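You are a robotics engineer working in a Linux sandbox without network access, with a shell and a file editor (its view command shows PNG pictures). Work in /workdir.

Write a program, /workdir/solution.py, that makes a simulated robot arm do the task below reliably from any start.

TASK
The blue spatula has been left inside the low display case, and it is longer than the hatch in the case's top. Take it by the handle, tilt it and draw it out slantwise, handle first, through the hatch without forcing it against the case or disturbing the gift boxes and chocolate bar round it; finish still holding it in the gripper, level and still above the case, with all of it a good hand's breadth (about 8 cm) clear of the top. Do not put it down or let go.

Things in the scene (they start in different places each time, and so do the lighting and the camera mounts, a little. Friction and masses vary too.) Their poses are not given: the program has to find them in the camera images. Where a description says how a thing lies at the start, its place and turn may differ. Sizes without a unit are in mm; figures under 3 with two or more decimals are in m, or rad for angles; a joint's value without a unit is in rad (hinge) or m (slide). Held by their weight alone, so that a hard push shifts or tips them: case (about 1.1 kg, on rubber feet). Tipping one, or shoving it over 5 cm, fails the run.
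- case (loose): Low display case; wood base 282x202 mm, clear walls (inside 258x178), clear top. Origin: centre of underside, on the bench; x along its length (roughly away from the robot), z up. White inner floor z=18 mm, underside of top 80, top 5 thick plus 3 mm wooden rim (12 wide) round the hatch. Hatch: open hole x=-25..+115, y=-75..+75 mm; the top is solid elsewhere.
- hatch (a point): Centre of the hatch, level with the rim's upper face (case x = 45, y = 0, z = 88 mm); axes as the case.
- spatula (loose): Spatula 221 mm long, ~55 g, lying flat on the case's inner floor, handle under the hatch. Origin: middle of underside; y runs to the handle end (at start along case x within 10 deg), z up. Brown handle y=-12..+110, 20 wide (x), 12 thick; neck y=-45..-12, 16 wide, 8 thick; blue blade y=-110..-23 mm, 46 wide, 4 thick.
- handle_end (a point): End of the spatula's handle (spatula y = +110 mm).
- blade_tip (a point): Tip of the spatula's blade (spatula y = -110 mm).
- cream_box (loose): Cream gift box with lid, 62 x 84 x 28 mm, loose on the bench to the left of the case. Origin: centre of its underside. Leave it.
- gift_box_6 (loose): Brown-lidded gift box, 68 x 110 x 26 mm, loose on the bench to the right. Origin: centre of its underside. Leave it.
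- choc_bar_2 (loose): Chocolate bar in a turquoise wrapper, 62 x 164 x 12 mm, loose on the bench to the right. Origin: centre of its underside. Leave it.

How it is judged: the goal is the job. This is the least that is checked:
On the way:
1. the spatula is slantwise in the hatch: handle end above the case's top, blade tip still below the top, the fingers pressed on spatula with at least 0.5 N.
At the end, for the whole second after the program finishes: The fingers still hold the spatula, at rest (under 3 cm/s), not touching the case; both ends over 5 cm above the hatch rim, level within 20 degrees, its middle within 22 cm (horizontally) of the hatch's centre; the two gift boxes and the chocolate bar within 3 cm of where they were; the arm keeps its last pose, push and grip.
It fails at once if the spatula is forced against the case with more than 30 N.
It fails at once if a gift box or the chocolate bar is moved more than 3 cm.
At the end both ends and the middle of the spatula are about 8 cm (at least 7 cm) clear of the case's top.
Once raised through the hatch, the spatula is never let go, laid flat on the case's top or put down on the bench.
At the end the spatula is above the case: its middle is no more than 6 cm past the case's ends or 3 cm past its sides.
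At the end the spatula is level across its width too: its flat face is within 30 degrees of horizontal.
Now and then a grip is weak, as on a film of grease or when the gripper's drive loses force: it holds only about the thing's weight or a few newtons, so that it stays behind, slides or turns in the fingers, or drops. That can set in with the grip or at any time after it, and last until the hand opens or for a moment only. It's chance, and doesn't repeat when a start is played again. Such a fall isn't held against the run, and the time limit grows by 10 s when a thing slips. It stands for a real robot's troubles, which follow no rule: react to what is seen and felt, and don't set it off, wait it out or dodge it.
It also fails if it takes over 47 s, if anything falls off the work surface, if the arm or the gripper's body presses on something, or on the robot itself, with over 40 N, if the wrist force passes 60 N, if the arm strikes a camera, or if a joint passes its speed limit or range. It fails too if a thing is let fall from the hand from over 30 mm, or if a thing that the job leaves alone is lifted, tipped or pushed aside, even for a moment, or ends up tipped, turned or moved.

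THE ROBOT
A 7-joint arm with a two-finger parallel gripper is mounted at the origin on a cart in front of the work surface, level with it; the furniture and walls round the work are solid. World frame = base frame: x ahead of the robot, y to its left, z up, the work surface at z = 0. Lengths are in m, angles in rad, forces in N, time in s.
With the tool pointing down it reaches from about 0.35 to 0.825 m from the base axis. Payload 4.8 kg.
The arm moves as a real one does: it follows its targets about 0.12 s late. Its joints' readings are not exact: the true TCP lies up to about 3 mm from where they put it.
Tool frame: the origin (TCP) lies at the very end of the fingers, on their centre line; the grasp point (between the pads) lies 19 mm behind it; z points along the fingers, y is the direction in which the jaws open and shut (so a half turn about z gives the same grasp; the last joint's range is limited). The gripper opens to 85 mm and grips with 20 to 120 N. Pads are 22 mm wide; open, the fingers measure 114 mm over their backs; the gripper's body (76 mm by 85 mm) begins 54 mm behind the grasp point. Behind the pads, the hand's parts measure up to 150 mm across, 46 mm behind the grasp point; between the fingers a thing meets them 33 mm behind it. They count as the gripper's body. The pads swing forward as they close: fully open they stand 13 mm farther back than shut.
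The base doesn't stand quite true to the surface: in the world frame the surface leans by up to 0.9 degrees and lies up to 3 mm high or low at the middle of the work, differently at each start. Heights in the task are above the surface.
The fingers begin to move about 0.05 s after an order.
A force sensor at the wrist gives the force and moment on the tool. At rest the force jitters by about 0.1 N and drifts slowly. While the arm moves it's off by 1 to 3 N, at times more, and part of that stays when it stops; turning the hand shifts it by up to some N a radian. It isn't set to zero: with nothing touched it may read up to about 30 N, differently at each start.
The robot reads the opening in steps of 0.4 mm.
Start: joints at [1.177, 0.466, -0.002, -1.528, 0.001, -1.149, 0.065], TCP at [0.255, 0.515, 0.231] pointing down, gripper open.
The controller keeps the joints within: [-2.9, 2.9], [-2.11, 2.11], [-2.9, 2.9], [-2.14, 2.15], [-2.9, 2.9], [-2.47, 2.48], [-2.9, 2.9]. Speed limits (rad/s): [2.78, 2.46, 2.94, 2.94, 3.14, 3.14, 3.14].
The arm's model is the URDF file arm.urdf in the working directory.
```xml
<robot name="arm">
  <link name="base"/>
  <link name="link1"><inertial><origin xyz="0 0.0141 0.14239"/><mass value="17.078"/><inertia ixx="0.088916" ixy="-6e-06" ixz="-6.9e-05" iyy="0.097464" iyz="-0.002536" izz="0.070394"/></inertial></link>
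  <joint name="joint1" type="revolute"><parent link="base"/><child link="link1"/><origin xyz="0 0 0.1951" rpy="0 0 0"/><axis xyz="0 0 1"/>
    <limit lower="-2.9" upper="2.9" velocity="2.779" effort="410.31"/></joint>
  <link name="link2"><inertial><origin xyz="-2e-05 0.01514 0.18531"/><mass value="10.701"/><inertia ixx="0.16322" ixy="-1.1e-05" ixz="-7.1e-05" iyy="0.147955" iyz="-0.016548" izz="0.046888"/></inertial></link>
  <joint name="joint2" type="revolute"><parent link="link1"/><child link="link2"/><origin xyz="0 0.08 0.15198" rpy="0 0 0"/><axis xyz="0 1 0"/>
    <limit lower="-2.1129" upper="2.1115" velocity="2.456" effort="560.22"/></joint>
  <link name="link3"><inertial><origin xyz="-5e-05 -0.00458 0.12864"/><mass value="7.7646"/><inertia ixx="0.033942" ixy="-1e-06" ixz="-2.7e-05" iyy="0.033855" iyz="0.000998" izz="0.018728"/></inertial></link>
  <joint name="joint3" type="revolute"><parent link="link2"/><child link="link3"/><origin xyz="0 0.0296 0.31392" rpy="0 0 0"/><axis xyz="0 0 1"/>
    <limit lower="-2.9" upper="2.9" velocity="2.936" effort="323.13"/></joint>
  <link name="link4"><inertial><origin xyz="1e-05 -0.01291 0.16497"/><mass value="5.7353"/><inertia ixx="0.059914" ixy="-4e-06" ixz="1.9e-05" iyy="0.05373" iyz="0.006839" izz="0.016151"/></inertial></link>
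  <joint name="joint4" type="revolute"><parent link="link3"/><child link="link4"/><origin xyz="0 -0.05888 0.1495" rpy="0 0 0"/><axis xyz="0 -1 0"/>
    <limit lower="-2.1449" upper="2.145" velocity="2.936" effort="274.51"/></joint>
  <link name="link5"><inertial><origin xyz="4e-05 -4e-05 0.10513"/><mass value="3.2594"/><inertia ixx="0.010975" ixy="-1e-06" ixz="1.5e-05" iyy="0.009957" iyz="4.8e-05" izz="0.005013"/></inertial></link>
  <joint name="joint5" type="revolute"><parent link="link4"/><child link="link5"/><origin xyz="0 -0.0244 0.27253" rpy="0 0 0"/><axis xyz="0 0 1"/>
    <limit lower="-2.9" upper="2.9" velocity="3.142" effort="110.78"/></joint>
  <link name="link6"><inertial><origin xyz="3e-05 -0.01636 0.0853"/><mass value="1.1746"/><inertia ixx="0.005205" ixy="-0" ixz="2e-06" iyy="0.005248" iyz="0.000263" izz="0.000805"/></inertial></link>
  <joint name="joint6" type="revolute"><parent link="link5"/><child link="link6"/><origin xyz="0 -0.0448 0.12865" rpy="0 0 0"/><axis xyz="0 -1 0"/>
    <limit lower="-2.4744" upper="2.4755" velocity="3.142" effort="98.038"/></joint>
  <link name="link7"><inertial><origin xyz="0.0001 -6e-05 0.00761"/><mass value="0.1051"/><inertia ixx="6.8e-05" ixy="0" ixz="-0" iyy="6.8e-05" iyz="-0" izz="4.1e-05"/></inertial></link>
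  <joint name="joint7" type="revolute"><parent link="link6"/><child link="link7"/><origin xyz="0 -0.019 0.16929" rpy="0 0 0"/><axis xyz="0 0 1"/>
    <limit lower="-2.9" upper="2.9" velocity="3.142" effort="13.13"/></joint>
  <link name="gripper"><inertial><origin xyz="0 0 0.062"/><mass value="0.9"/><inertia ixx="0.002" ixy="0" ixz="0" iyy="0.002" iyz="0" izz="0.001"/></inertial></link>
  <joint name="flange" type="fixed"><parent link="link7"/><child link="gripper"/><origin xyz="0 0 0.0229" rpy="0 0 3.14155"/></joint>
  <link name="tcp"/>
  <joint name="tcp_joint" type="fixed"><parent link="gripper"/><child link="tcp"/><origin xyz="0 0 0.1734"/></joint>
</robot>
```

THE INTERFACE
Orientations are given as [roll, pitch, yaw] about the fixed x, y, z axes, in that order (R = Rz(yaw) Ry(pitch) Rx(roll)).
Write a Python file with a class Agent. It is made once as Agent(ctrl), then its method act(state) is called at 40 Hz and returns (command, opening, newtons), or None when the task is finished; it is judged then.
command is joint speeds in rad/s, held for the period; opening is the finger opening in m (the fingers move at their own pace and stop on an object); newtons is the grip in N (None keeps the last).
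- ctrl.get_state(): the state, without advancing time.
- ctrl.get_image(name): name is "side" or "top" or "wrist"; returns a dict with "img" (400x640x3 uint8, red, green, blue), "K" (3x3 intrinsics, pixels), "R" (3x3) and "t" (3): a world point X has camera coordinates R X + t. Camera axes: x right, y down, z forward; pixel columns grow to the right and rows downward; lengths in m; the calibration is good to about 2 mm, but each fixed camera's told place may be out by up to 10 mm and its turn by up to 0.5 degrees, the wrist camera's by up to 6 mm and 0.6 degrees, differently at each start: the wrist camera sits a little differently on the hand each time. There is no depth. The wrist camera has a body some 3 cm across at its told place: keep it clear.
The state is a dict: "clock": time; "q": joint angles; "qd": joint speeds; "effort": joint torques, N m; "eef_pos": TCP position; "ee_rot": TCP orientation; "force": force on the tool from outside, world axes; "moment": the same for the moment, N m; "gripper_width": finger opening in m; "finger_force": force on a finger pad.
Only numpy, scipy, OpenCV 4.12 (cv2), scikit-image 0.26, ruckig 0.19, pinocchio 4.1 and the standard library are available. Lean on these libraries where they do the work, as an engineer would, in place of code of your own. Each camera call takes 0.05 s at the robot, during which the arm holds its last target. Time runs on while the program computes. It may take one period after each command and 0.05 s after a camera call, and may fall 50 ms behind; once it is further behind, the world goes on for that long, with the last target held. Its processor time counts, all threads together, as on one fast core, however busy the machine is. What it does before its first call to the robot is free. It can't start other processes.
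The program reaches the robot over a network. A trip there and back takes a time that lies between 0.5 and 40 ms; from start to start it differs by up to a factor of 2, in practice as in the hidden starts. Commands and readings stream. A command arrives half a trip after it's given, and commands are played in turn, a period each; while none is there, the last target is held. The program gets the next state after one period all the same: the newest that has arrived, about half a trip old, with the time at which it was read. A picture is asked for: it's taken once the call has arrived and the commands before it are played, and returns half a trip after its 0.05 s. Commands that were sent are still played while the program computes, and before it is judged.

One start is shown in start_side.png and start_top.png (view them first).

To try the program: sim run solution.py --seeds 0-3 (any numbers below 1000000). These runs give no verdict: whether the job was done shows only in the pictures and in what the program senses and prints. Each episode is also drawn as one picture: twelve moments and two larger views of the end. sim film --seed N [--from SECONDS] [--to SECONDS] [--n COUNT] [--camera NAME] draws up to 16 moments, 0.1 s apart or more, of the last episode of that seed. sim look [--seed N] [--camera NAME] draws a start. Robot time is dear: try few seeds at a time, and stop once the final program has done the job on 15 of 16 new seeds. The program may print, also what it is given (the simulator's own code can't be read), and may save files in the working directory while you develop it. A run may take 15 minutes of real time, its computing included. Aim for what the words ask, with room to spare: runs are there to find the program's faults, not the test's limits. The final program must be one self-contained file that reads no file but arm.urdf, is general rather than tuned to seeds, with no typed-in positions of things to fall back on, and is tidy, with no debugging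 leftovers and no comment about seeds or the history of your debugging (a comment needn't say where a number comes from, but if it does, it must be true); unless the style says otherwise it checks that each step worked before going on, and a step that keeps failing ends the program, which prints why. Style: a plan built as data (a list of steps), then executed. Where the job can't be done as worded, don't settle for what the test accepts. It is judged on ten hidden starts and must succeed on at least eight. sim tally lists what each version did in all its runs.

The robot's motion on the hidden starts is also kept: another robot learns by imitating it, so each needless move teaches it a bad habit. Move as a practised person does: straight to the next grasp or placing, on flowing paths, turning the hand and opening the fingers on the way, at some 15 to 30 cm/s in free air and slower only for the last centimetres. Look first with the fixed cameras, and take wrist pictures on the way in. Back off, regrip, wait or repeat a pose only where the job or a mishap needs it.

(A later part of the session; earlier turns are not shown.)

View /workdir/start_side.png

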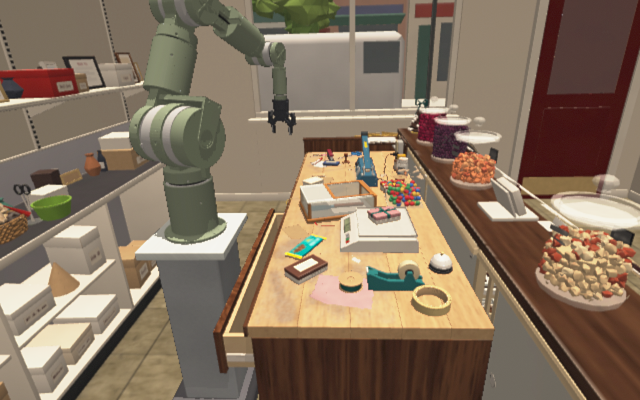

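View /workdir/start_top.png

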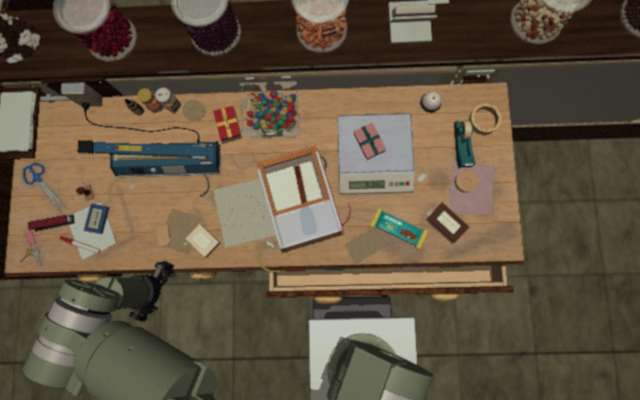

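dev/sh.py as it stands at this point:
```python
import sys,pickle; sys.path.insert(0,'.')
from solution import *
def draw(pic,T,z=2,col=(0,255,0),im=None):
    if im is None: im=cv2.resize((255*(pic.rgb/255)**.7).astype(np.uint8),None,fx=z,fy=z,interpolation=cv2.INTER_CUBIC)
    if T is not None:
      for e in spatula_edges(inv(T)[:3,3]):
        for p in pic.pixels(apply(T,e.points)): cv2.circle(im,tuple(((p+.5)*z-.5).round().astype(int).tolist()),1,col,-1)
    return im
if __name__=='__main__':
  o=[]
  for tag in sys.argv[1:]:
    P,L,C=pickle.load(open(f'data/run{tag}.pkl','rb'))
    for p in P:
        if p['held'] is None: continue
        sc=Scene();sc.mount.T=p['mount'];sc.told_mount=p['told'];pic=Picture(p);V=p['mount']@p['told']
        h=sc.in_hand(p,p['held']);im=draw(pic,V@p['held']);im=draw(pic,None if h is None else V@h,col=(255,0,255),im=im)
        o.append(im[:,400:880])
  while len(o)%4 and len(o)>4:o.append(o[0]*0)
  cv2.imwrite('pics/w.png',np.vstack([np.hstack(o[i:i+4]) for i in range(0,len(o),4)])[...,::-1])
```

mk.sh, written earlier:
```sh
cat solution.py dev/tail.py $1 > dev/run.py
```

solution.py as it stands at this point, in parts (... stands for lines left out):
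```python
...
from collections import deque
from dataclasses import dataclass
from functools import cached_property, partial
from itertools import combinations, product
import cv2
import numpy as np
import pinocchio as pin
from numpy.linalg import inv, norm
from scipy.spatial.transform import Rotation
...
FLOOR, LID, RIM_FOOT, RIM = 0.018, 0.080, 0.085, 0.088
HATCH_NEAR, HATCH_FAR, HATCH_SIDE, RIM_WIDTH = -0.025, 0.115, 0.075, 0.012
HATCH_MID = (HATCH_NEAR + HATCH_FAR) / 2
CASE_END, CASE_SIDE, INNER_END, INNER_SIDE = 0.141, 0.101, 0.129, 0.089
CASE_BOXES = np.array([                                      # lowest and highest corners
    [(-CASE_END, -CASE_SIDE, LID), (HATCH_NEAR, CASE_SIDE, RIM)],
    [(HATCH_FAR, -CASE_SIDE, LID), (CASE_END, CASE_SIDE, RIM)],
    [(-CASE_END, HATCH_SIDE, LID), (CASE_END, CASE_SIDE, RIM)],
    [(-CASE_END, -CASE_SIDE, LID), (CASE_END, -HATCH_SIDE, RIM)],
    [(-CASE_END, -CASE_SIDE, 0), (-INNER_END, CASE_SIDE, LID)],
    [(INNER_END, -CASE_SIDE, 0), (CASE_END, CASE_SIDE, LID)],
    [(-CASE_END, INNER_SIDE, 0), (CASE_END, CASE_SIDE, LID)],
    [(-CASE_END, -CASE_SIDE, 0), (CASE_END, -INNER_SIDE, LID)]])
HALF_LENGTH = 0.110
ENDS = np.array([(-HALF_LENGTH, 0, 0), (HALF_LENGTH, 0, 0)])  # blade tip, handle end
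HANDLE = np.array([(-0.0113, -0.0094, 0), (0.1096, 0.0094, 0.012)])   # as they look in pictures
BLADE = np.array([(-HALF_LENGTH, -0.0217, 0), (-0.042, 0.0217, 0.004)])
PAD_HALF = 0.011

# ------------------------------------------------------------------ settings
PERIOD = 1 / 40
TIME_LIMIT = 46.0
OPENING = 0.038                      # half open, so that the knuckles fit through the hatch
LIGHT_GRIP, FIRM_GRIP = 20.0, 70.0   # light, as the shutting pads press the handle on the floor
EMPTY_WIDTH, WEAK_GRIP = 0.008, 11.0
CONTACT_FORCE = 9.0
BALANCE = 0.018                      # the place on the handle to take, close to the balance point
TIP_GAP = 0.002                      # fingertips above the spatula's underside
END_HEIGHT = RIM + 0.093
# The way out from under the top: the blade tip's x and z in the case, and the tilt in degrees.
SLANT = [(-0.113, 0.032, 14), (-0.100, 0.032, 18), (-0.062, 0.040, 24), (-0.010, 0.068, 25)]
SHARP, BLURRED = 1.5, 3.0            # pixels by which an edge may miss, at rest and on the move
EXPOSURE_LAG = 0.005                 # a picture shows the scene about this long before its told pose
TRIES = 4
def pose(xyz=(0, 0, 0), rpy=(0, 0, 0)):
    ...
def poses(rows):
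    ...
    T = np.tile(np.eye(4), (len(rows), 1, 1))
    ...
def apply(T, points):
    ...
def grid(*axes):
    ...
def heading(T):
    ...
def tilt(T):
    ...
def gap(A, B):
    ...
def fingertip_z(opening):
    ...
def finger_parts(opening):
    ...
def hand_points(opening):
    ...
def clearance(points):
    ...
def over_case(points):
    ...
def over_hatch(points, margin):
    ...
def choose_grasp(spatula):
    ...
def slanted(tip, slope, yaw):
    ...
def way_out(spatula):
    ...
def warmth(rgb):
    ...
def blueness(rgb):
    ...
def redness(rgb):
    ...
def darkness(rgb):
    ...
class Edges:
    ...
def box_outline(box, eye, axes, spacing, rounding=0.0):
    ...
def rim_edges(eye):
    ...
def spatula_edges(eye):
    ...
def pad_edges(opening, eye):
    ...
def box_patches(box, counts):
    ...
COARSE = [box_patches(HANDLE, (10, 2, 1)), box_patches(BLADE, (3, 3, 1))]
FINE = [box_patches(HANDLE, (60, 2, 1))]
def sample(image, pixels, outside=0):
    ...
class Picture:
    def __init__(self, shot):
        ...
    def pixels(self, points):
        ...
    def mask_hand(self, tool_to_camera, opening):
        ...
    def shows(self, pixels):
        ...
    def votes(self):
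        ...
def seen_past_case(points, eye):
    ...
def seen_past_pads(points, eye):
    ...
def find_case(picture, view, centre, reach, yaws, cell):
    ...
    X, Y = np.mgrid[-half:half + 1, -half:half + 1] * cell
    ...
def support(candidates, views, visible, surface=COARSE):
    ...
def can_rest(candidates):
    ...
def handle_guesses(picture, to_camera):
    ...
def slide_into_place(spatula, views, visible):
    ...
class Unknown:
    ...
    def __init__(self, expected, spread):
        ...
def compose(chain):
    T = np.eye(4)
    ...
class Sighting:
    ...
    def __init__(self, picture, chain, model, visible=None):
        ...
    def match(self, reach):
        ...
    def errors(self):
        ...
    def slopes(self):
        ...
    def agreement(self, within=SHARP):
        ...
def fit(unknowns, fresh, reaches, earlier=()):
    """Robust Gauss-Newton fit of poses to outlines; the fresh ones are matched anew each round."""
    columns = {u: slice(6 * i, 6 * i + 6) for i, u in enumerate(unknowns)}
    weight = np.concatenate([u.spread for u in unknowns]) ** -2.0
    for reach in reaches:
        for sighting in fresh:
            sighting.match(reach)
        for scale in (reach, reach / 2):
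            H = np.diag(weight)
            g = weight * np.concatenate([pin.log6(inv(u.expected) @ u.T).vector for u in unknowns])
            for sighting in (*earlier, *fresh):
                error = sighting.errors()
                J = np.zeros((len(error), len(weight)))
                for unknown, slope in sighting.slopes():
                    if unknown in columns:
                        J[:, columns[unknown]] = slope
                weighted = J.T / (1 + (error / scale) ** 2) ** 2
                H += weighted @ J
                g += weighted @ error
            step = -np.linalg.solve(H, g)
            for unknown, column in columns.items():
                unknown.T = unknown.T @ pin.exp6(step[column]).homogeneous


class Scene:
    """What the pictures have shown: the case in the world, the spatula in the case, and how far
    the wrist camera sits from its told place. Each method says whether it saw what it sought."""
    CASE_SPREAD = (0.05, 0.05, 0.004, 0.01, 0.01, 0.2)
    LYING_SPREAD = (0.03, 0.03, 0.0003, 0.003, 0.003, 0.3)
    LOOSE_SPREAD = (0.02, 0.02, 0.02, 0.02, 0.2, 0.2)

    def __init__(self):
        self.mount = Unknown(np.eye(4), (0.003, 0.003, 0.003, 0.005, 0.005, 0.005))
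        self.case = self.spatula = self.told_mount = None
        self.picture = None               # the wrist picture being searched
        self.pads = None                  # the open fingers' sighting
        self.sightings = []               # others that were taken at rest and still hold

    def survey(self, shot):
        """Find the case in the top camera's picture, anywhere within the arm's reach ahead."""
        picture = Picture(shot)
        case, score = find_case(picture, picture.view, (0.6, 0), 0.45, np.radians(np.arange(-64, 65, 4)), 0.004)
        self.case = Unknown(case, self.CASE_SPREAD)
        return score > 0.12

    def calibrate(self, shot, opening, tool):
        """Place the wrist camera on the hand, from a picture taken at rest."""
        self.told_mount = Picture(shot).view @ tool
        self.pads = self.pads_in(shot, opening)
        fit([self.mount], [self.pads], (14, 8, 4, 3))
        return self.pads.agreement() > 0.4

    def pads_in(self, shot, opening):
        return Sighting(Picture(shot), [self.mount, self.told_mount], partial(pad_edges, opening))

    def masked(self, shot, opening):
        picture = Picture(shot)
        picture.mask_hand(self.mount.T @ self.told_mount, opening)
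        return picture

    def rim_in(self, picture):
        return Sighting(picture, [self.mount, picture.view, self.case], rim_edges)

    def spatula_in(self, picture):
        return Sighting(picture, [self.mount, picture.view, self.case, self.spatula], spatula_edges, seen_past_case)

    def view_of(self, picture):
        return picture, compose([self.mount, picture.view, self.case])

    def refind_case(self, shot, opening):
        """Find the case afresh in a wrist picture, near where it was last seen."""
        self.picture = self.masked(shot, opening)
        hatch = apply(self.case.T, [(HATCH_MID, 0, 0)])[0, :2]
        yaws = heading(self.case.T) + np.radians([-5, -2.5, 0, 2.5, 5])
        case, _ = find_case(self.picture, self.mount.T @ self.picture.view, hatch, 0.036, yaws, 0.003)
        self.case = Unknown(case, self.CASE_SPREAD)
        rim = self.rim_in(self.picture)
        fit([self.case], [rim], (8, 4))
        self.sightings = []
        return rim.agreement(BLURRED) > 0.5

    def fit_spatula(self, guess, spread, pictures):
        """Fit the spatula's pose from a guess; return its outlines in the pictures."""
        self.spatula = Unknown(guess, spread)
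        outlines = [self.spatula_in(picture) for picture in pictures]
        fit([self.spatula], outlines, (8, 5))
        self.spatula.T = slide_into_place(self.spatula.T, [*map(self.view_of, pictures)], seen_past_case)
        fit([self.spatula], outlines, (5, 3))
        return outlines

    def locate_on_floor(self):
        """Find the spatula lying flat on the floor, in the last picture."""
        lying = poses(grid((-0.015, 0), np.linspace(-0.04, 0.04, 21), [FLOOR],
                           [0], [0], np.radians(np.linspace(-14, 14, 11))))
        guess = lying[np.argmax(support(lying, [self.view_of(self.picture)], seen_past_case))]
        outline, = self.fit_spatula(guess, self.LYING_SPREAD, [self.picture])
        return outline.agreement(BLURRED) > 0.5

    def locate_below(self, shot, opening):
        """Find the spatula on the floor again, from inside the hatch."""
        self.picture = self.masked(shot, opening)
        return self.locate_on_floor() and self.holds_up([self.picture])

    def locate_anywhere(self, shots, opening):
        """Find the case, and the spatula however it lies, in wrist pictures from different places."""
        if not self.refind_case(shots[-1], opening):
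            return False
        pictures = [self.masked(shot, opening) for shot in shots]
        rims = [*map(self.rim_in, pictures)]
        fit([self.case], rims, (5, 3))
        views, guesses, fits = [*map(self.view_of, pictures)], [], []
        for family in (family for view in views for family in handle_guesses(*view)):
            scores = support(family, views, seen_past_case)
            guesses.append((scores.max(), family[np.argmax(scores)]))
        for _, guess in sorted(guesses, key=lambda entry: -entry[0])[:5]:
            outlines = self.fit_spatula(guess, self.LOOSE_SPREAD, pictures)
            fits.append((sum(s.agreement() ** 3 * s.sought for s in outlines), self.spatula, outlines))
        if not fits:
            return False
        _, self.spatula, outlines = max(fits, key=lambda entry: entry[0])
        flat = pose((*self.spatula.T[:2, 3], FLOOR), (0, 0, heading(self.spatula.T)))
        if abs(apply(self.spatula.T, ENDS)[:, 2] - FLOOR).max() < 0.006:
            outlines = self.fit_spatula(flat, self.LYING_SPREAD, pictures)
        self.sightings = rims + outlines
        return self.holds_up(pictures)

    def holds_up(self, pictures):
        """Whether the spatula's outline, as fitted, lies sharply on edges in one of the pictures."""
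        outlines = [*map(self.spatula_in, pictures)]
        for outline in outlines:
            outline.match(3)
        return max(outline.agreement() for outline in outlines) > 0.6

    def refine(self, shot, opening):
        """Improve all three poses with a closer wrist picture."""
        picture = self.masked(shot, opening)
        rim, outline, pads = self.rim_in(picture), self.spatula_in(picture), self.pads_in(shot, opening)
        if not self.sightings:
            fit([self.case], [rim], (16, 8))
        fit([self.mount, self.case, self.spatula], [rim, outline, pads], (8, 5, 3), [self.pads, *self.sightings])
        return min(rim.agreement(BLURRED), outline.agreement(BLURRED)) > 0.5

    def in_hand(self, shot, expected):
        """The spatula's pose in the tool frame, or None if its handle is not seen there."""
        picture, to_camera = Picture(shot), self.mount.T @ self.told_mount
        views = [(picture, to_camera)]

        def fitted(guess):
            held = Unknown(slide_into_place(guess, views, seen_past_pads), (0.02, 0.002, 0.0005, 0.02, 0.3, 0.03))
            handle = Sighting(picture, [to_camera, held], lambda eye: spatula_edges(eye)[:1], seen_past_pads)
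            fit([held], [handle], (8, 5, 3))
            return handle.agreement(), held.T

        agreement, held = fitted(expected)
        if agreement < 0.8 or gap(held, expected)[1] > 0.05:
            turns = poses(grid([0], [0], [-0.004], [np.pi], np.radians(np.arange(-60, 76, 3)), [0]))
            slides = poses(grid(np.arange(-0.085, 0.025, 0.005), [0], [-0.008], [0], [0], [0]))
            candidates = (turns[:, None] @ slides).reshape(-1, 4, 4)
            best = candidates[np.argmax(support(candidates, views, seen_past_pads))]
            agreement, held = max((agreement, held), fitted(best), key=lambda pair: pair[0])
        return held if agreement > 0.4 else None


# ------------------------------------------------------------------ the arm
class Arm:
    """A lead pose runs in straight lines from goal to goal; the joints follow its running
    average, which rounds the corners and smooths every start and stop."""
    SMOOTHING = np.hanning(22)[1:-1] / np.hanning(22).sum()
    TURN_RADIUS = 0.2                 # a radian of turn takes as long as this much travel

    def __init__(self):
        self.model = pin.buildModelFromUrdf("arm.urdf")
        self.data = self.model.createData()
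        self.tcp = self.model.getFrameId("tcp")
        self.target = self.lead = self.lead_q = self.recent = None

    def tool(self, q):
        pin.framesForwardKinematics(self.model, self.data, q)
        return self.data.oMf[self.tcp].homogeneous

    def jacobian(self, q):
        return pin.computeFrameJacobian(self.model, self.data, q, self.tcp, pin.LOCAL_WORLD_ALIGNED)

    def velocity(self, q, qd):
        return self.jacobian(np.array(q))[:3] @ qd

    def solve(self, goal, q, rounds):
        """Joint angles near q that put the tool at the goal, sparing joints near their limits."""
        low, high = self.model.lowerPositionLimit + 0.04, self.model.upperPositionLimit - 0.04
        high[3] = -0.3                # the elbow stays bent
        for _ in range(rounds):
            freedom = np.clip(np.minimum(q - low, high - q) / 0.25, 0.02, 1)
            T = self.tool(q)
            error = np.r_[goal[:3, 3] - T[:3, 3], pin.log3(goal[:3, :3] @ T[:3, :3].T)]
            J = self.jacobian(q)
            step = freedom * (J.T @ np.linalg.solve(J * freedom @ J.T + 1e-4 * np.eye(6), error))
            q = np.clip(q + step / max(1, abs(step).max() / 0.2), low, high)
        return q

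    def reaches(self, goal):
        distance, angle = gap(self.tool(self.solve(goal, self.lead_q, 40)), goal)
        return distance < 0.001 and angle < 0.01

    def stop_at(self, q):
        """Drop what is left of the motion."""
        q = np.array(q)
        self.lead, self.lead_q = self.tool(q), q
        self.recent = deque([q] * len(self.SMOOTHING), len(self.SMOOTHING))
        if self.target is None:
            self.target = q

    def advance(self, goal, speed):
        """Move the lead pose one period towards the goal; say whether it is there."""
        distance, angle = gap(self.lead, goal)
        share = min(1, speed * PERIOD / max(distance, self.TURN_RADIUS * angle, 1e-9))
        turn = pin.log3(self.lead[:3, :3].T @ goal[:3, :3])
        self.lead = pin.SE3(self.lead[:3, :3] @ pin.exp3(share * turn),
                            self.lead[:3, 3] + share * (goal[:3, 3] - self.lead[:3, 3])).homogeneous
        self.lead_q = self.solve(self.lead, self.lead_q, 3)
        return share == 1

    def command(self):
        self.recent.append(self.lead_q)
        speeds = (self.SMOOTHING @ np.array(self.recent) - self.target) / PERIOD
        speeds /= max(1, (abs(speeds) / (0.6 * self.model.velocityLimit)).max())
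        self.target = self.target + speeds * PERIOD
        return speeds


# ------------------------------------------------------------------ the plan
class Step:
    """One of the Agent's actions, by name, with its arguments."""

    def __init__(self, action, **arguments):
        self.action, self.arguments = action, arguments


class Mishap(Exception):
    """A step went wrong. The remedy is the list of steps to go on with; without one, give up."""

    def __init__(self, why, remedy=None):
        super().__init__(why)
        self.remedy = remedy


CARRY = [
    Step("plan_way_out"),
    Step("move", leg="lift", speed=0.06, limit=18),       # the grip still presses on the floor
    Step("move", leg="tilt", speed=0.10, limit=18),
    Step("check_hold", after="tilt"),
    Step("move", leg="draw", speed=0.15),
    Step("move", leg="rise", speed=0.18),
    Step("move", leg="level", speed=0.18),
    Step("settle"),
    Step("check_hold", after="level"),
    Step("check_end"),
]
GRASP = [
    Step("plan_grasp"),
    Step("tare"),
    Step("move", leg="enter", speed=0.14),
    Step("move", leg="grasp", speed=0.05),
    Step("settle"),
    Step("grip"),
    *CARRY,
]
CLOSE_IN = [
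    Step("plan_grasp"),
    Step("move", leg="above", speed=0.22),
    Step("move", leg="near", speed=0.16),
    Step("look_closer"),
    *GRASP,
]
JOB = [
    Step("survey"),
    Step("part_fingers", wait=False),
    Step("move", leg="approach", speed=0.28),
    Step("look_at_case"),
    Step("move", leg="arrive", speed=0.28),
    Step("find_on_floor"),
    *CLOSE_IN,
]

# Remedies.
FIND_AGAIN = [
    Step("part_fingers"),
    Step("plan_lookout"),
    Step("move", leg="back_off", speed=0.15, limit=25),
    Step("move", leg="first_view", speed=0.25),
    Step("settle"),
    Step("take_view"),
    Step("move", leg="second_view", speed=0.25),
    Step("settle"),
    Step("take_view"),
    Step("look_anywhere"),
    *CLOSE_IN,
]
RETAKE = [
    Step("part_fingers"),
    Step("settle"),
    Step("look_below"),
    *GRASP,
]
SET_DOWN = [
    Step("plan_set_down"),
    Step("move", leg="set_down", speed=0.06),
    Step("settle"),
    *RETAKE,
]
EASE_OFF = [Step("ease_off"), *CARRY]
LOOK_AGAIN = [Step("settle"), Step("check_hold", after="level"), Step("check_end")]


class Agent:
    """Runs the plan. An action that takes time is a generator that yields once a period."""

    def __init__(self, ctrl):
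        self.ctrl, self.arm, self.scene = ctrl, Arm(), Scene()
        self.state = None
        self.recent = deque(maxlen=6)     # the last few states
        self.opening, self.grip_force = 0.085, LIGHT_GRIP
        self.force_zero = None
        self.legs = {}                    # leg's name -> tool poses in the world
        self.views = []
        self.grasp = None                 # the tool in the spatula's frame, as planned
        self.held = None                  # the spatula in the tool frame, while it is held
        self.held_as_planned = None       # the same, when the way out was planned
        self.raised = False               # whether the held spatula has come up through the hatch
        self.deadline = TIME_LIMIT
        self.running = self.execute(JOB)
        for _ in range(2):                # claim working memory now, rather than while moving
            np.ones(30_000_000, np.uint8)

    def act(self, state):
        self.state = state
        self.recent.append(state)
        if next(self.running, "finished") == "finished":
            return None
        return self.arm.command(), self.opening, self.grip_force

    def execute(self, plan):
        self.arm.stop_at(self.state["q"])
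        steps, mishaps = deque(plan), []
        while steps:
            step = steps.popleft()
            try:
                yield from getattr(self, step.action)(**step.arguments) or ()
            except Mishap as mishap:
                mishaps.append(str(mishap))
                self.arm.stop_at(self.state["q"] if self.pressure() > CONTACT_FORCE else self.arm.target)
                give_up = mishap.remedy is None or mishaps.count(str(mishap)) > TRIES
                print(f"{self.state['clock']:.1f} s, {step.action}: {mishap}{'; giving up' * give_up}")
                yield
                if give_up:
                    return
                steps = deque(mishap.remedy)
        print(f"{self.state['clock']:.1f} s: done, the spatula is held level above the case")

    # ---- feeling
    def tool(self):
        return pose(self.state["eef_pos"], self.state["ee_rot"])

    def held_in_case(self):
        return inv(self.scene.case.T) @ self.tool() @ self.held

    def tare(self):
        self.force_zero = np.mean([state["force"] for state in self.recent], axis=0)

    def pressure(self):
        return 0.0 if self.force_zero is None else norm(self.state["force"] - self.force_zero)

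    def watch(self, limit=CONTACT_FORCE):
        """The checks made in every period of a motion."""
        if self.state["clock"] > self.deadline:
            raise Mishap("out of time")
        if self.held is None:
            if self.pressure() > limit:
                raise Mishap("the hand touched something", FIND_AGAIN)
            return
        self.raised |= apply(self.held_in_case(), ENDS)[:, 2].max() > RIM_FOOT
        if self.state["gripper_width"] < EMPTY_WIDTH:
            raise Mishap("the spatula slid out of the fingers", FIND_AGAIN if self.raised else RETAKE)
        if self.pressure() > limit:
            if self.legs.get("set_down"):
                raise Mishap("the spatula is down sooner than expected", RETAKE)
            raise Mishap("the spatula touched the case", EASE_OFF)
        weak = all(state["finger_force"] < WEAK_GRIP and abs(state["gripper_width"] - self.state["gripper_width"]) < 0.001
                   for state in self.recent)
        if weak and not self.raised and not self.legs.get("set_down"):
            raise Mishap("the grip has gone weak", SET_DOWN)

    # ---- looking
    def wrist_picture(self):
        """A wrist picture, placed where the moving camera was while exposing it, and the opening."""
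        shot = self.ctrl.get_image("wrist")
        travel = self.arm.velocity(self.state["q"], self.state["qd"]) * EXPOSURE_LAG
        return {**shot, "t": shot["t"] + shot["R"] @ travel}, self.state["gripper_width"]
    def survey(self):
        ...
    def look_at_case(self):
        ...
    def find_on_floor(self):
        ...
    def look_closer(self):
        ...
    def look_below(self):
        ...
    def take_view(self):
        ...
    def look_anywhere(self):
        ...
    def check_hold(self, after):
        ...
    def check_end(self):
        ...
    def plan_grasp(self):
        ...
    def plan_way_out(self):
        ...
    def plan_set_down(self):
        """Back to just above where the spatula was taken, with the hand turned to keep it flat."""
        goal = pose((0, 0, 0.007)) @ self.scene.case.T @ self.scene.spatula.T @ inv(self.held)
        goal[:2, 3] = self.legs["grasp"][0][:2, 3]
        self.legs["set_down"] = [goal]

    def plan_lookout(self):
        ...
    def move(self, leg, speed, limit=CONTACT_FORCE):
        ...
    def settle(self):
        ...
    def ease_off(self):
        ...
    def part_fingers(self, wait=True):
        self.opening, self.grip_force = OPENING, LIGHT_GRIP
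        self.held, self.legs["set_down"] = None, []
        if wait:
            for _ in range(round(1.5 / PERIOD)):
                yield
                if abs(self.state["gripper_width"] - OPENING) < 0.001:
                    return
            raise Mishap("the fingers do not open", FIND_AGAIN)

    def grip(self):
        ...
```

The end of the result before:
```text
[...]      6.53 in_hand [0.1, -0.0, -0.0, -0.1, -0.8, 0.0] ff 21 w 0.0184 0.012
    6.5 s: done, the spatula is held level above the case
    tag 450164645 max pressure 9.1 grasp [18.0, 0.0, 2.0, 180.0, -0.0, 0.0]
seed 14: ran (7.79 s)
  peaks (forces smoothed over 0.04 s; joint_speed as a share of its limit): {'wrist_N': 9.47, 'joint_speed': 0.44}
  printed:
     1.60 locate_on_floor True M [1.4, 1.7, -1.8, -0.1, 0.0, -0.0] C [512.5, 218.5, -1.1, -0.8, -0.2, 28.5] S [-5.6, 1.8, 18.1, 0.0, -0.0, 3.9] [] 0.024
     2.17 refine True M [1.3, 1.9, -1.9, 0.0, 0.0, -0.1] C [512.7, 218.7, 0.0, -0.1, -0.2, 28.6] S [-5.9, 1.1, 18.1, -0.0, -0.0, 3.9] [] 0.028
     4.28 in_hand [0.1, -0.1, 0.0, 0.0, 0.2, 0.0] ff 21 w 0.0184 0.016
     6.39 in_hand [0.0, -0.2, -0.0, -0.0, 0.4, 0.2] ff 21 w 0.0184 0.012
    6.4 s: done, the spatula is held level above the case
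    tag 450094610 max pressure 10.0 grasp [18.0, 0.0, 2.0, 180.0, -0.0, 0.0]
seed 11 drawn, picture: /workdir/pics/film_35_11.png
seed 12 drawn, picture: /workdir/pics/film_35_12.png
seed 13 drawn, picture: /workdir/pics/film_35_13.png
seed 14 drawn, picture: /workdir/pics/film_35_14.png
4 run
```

```bash
cd /workdir; cat > dev/weak.py <<'E'
class Agent(Agent):
    t0=None;over=False
    def fault(s,r):
        z=(inv(s.scene.case.T)@s.tool())[2,3]
        if s.t0 is None and s.held is not None and z>ZDROP: s.t0=s.state['clock'];print('inject at',s.t0)
        if s.t0 is not None and r[1]>0: s.over=True
        if s.t0 is not None and not s.over and s.state['clock']<s.t0+DUR: return r[0],WID,r[2]
        return r
E
(cat dev/weak.py; echo "ZDROP=.08;DUR=99;WID=.0191;BALANCE=.05") > dev/f.py; sh dev/mk.sh dev/f.py; sim run dev/run.py --seeds 15;(cat dev/weak.py; echo "ZDROP=.08;DUR=99;WID=.0192") > dev/f.py; sh dev/mk.sh dev/f.py; sim run dev/run.py --seeds 16
```

```text
seed 15: ran (9.83 s)
  peaks (forces smoothed over 0.04 s; joint_speed as a share of its limit): {'wrist_N': 8.85, 'joint_speed': 0.44}
  printed:
     1.68 locate_on_floor True M [-5.2, -0.6, -4.8, -0.0, -0.1, 0.0] C [516.2, 217.9, -0.9, 0.0, 0.4, 25.4] S [-9.1, 0.7, 18.0, 0.0, 0.0, 7.3] [] 0.021
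     2.23 refine True M [-5.1, -0.8, -4.9, -0.1, -0.2, 0.0] C [516.3, 218.8, -2.4, 0.1, 0.4, 25.7] S [-8.8, 2.7, 18.0, 0.0, 0.0, 5.6] [] 0.024
     4.36 in_hand [2.0, 0.0, 0.0, 0.0, -1.6, -0.2] ff 21 w 0.0184 0.012
    inject at 4.6583
     6.46 in_hand None ff 0 w 0.0192 0.032
    6.5 s, check_hold: the handle is not seen in the fingers
     6.57 in_hand [-27.9, -0.6, 26.4, -0.3, 22.2, -0.5] ff 0 w 0.0192 0.036
    6.6 s, check_hold: the spatula slipped in the fingers
     8.07 in_hand None ff 0 w 0.0192 0.036
    8.1 s, check_hold: the handle is not seen in the fingers
     8.18 in_hand None ff 0 w 0.0192 0.032
    8.2 s, check_hold: the handle is not seen in the fingers
     8.29 in_hand None ff 0 w 0.0192 0.032
    8.3 s, check_hold: the handle is not seen in the fingers
     8.40 in_hand None ff 0 w 0.0192 0.028
    8.4 s, check_hold: the handle is not seen in the fingers; giving up
    tag 529950656 max pressure 10.1 grasp [50.0, 0.0, 2.0, 180.0, -0.0, 0.0]
seed 15 drawn, picture: /workdir/pics/film_36_15.png
1 run
seed 16: ran (11.17 s)
  peaks (forces smoothed over 0.04 s; joint_speed as a share of its limit): {'wrist_N': 7.74, 'joint_speed': 0.6}
  printed:
     1.64 locate_on_floor True M [-1.2, 2.9, -3.2, -0.1, 0.0, 0.1] C [548.6, 279.3, 4.1, 0.1, 0.1, 7.9] S [-7.1, -12.1, 17.9, 0.0, 0.0, 6.7] [] 0.026
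     2.17 refine True M [-1.2, 2.7, -3.4, -0.1, 0.1, 0.1] C [548.6, 277.9, 3.0, -0.2, 0.3, 8.2] S [-6.6, -11.4, 18.0, -0.0, -0.0, 6.3] [] 0.028
     4.31 in_hand [0.8, 0.1, 0.0, -0.0, 0.5, -0.1] ff 21 w 0.0180 0.012
    inject at 4.7917
     6.42 in_hand [1.9, 1.8, -8.3, 3.5, 57.9, 5.9] ff 0 w 0.0192 0.036
    6.4 s, check_hold: the spatula slipped in the fingers
     9.28 in_hand None ff 0 w 0.0192 0.032
    9.3 s, check_hold: the handle is not seen in the fingers
     9.39 in_hand None ff 0 w 0.0192 0.032
    9.4 s, check_hold: the handle is not seen in the fingers
     9.50 in_hand None ff 0 w 0.0192 0.028
    9.5 s, check_hold: the handle is not seen in the fingers
     9.62 in_hand None ff 0 w 0.0192 0.028
    9.6 s, check_hold: the handle is not seen in the fingers
     9.72 in_hand None ff 0 w 0.0192 0.028
    9.7 s, check_hold: the handle is not seen in the fingers; giving up
    tag 572747094 max pressure 7.7 grasp [18.0, 0.0, 2.7, 180.0, -0.0, 0.0]
seed 16 drawn, picture: /workdir/pics/film_37_16.png
1 run
```

```bash
cd /workdir; python3 dev/sh.py 529950656 572747094; sim film --seed 16 --from 4.6 --to 7 --n 12 --camera wrist
```

View /workdir/pics/w.png

```text
picture: /workdir/pics/part_1_16.png
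```

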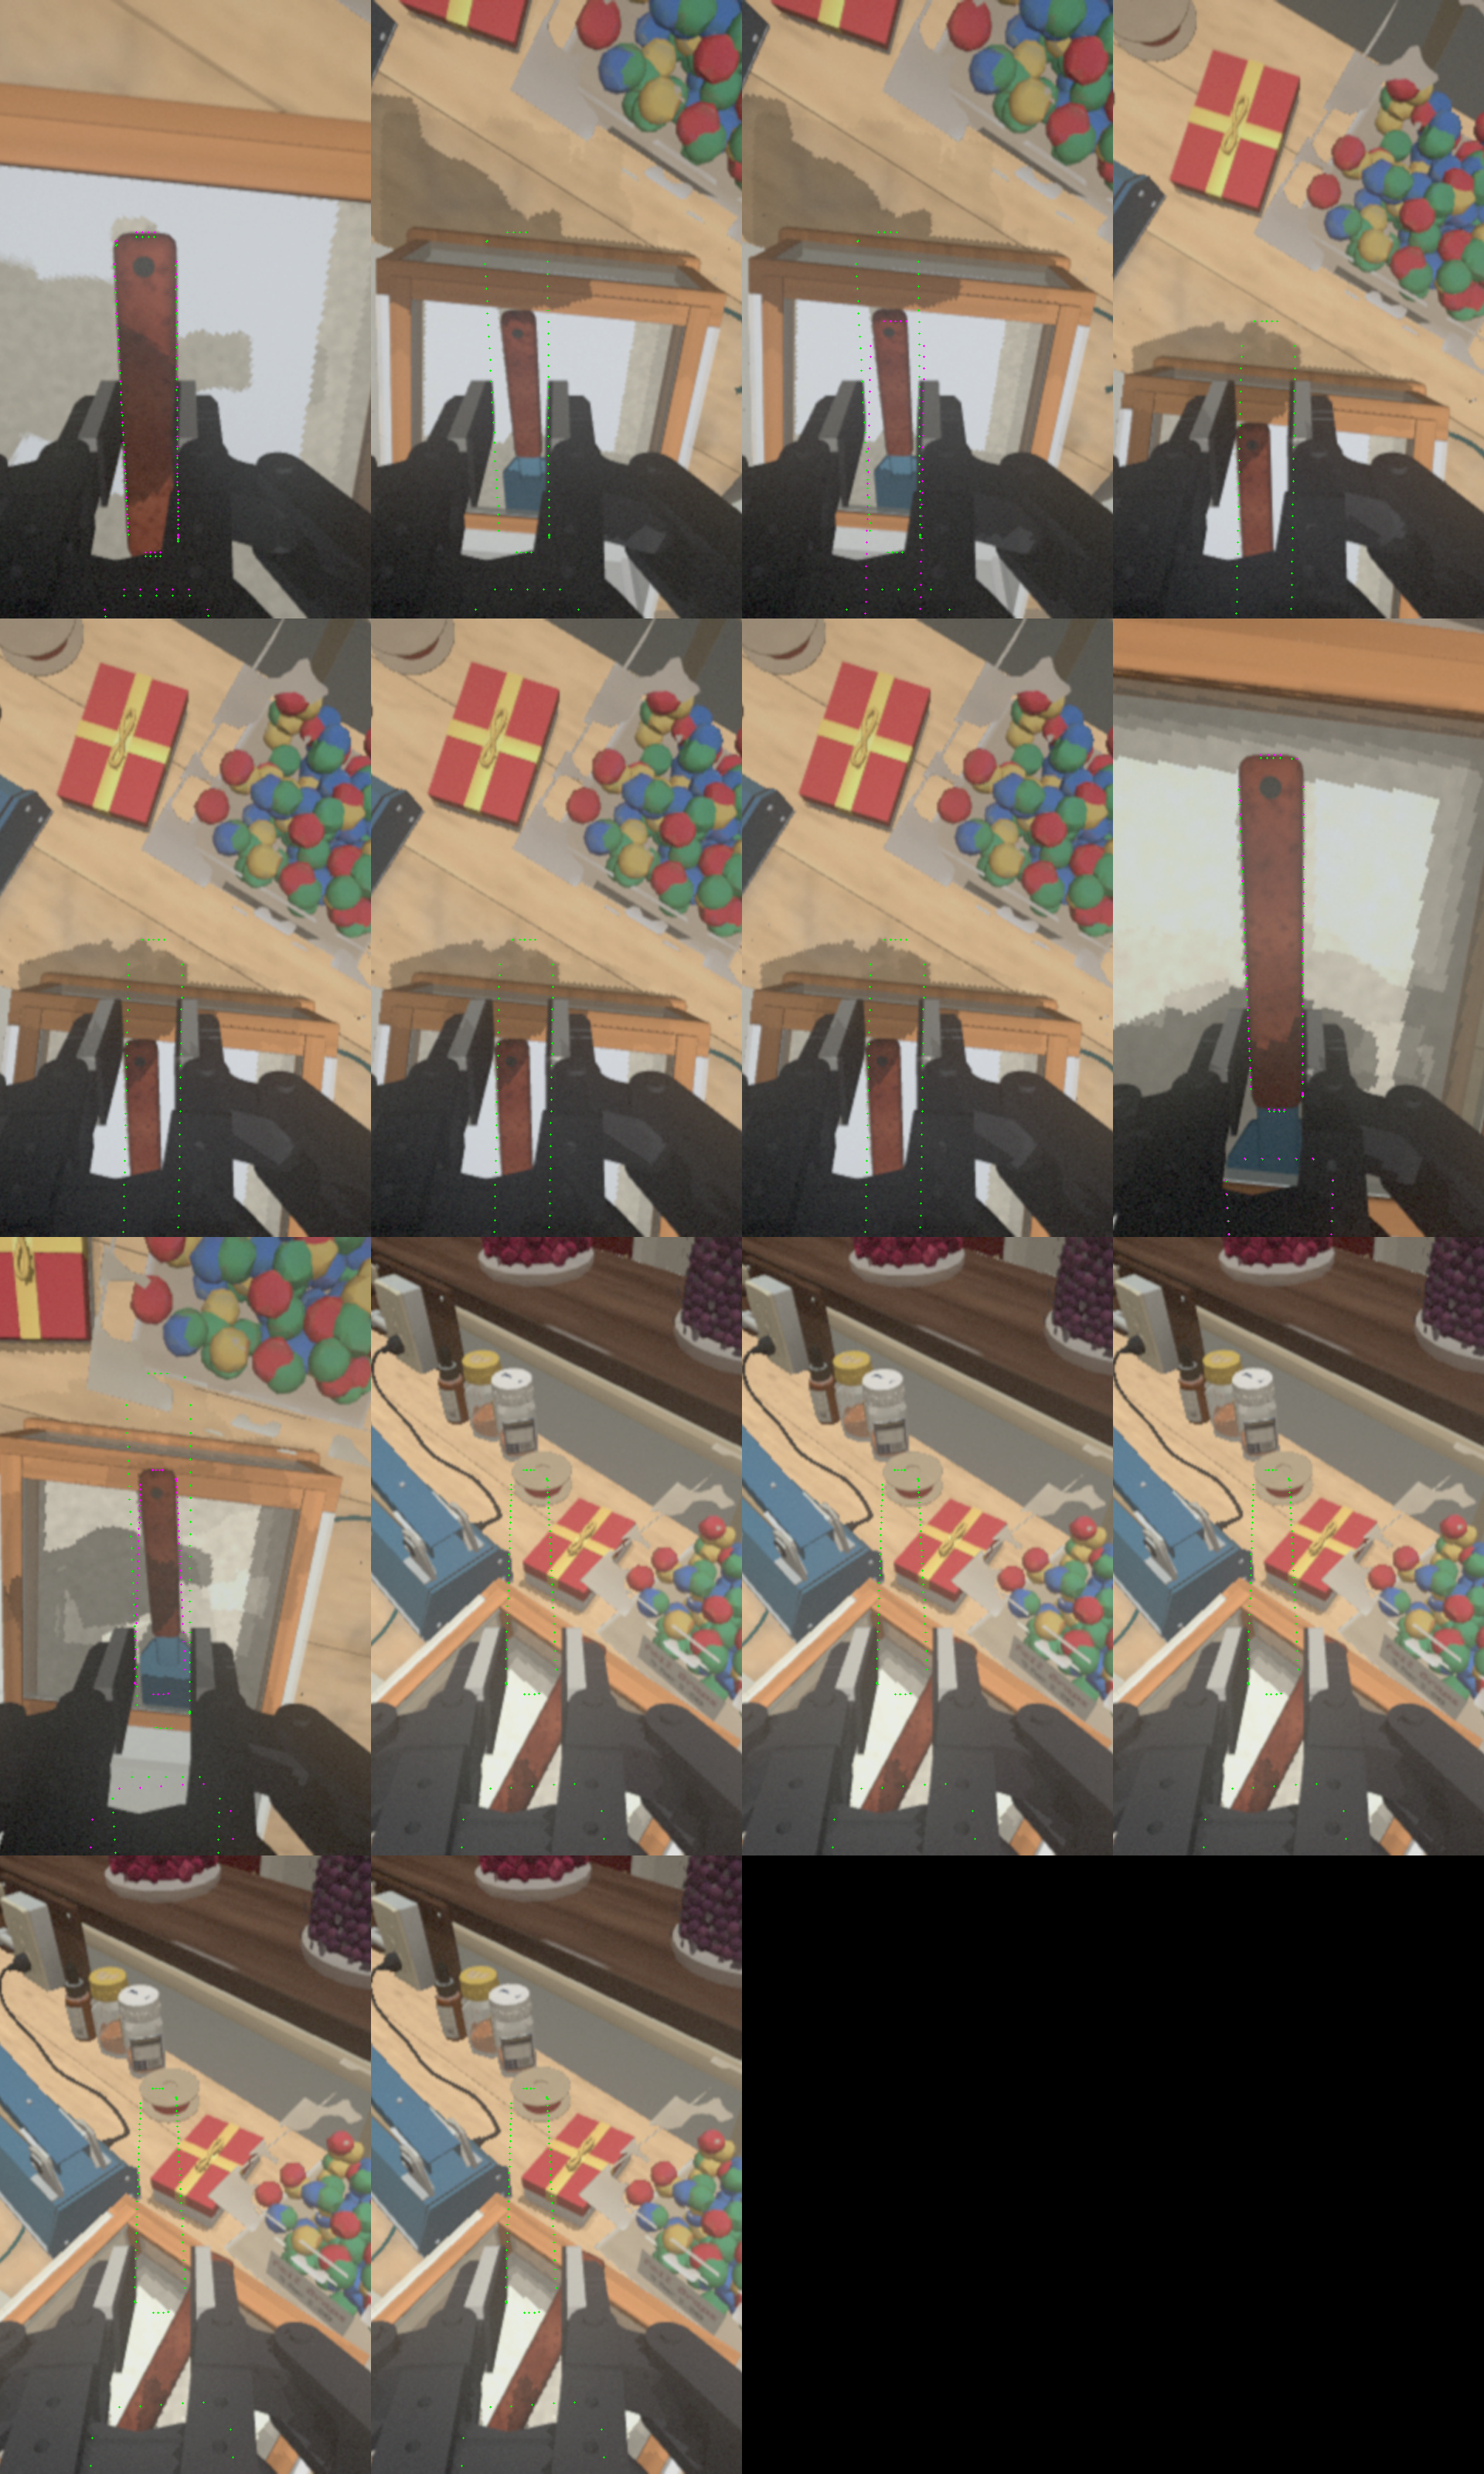

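```bash
cd /workdir; python3 - <<'E'
s=open('solution.py').read()
def rep(a,b):
    global s
    assert s.count(a)==1,(s.count(a),a)
    s=s.replace(a,b)
a=s.index("        if self.state[\"gripper_width\"] < EMPTY_WIDTH:\n            raise Mishap(\"the spatula slid");b=s.index("    # ---- looking")
s=s[:a]+'''        squeeze = max(state["finger_force"] for state in self.recent)
        if self.state["gripper_width"] < EMPTY_WIDTH or squeeze < NO_GRIP:
            raise Mishap("the spatula slid out of the fingers", FIND_AGAIN if self.raised else RETAKE)
        if self.pressure() > limit:
            if self.lowering:
                raise Mishap("the spatula is down sooner than expected", RETAKE)
            raise Mishap("the spatula touched the case", EASE_OFF)
        if squeeze < WEAK_GRIP and self.state["finger_force"] > NO_GRIP:
            if self.raised:
                self.grip_force = FIRM_GRIP
            elif not self.lowering:
                raise Mishap("the grip has gone weak", SET_DOWN)

'''+s[b:]
rep("EMPTY_WIDTH, WEAK_GRIP = 0.008, 11.0\n","NO_GRIP, WEAK_GRIP = 0.05, 11.0      # forces on a pad\nEMPTY_WIDTH = 0.008\n")
rep('''        self.legs["set_down"] = [goal]
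''','''        self.legs["set_down"], self.lowering = [goal], True
''')
rep('''self.held, self.legs["set_down"] = None, []''','''self.held, self.lowering = None, False''')
rep('''        self.deadline = TIME_LIMIT
''','''        self.lowering = False             # whether it is being put back for a fresh grip
''')
rep("> self.deadline","> TIME_LIMIT")
rep("np.arange(-60, 76, 3)","np.arange(-30, 76, 3)")
rep("return held if agreement > 0.4 else None","return held if agreement > 0.55 else None")
open('solution.py','w').write(s)
E
(cat dev/weak.py; echo "ZDROP=.13;DUR=99;WID=.01895;BALANCE=.07") > dev/f.py; sh dev/mk.sh dev/f.py; sim run dev/run.py --seeds 15
```

```text
seed 15: ran (14.9 s)
  peaks (forces smoothed over 0.04 s; joint_speed as a share of its limit): {'wrist_N': 15.92, 'joint_speed': 0.43}
  printed:
     1.70 locate_on_floor True M [-5.2, -0.6, -4.8, -0.0, -0.1, 0.0] C [516.4, 217.7, -0.9, -0.0, 0.5, 25.5] S [-8.6, 0.8, 18.0, 0.0, 0.0, 7.2] [] 0.023
     2.25 refine True M [-5.1, -0.7, -4.9, -0.0, -0.2, 0.0] C [516.8, 218.8, -2.6, 0.1, 0.2, 25.8] S [-9.8, 2.9, 18.0, 0.0, 0.0, 5.5] [] 0.028
     4.41 in_hand [2.6, -0.1, 0.0, 0.0, -1.7, -0.1] ff 20 w 0.0184 0.012
    inject at 5.2833
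     6.48 in_hand [38.8, 0.2, -50.6, 1.0, -55.2, -1.1] ff 1 w 0.0188 0.032
    6.5 s, check_hold: the spatula slipped in the fingers
    8.6 s, settle: the spatula touched the case
     9.47 in_hand None ff 8 w 0.0192 0.020
    10.3 s, settle: the spatula touched the case
     11.15 in_hand None ff 11 w 0.0192 0.024
     12.11 in_hand None ff 11 w 0.0192 0.024
    12.1 s, check_hold: the handle is not seen in the fingers
     12.22 in_hand None ff 11 w 0.0192 0.028
    12.2 s, check_hold: the handle is not seen in the fingers
     12.32 in_hand None ff 12 w 0.0192 0.020
    12.3 s, check_hold: the handle is not seen in the fingers
     12.43 in_hand [-13.2, -0.3, 0.5, -0.0, 3.1, -0.3] ff 12 w 0.0192 0.024
    12.4 s, check_hold: the spatula slipped in the fingers
     13.37 in_hand None ff 10 w 0.0192 0.028
    13.4 s, check_hold: the handle is not seen in the fingers
     13.47 in_hand None ff 10 w 0.0192 0.028
    13.5 s, check_hold: the handle is not seen in the fingers; giving up
    tag 648654016 max pressure 21.0 grasp [70.0, 0.0, 2.7, 180.0, -0.0, 0.0]
seed 15 drawn, picture: /workdir/pics/film_38_15.png
1 run
```

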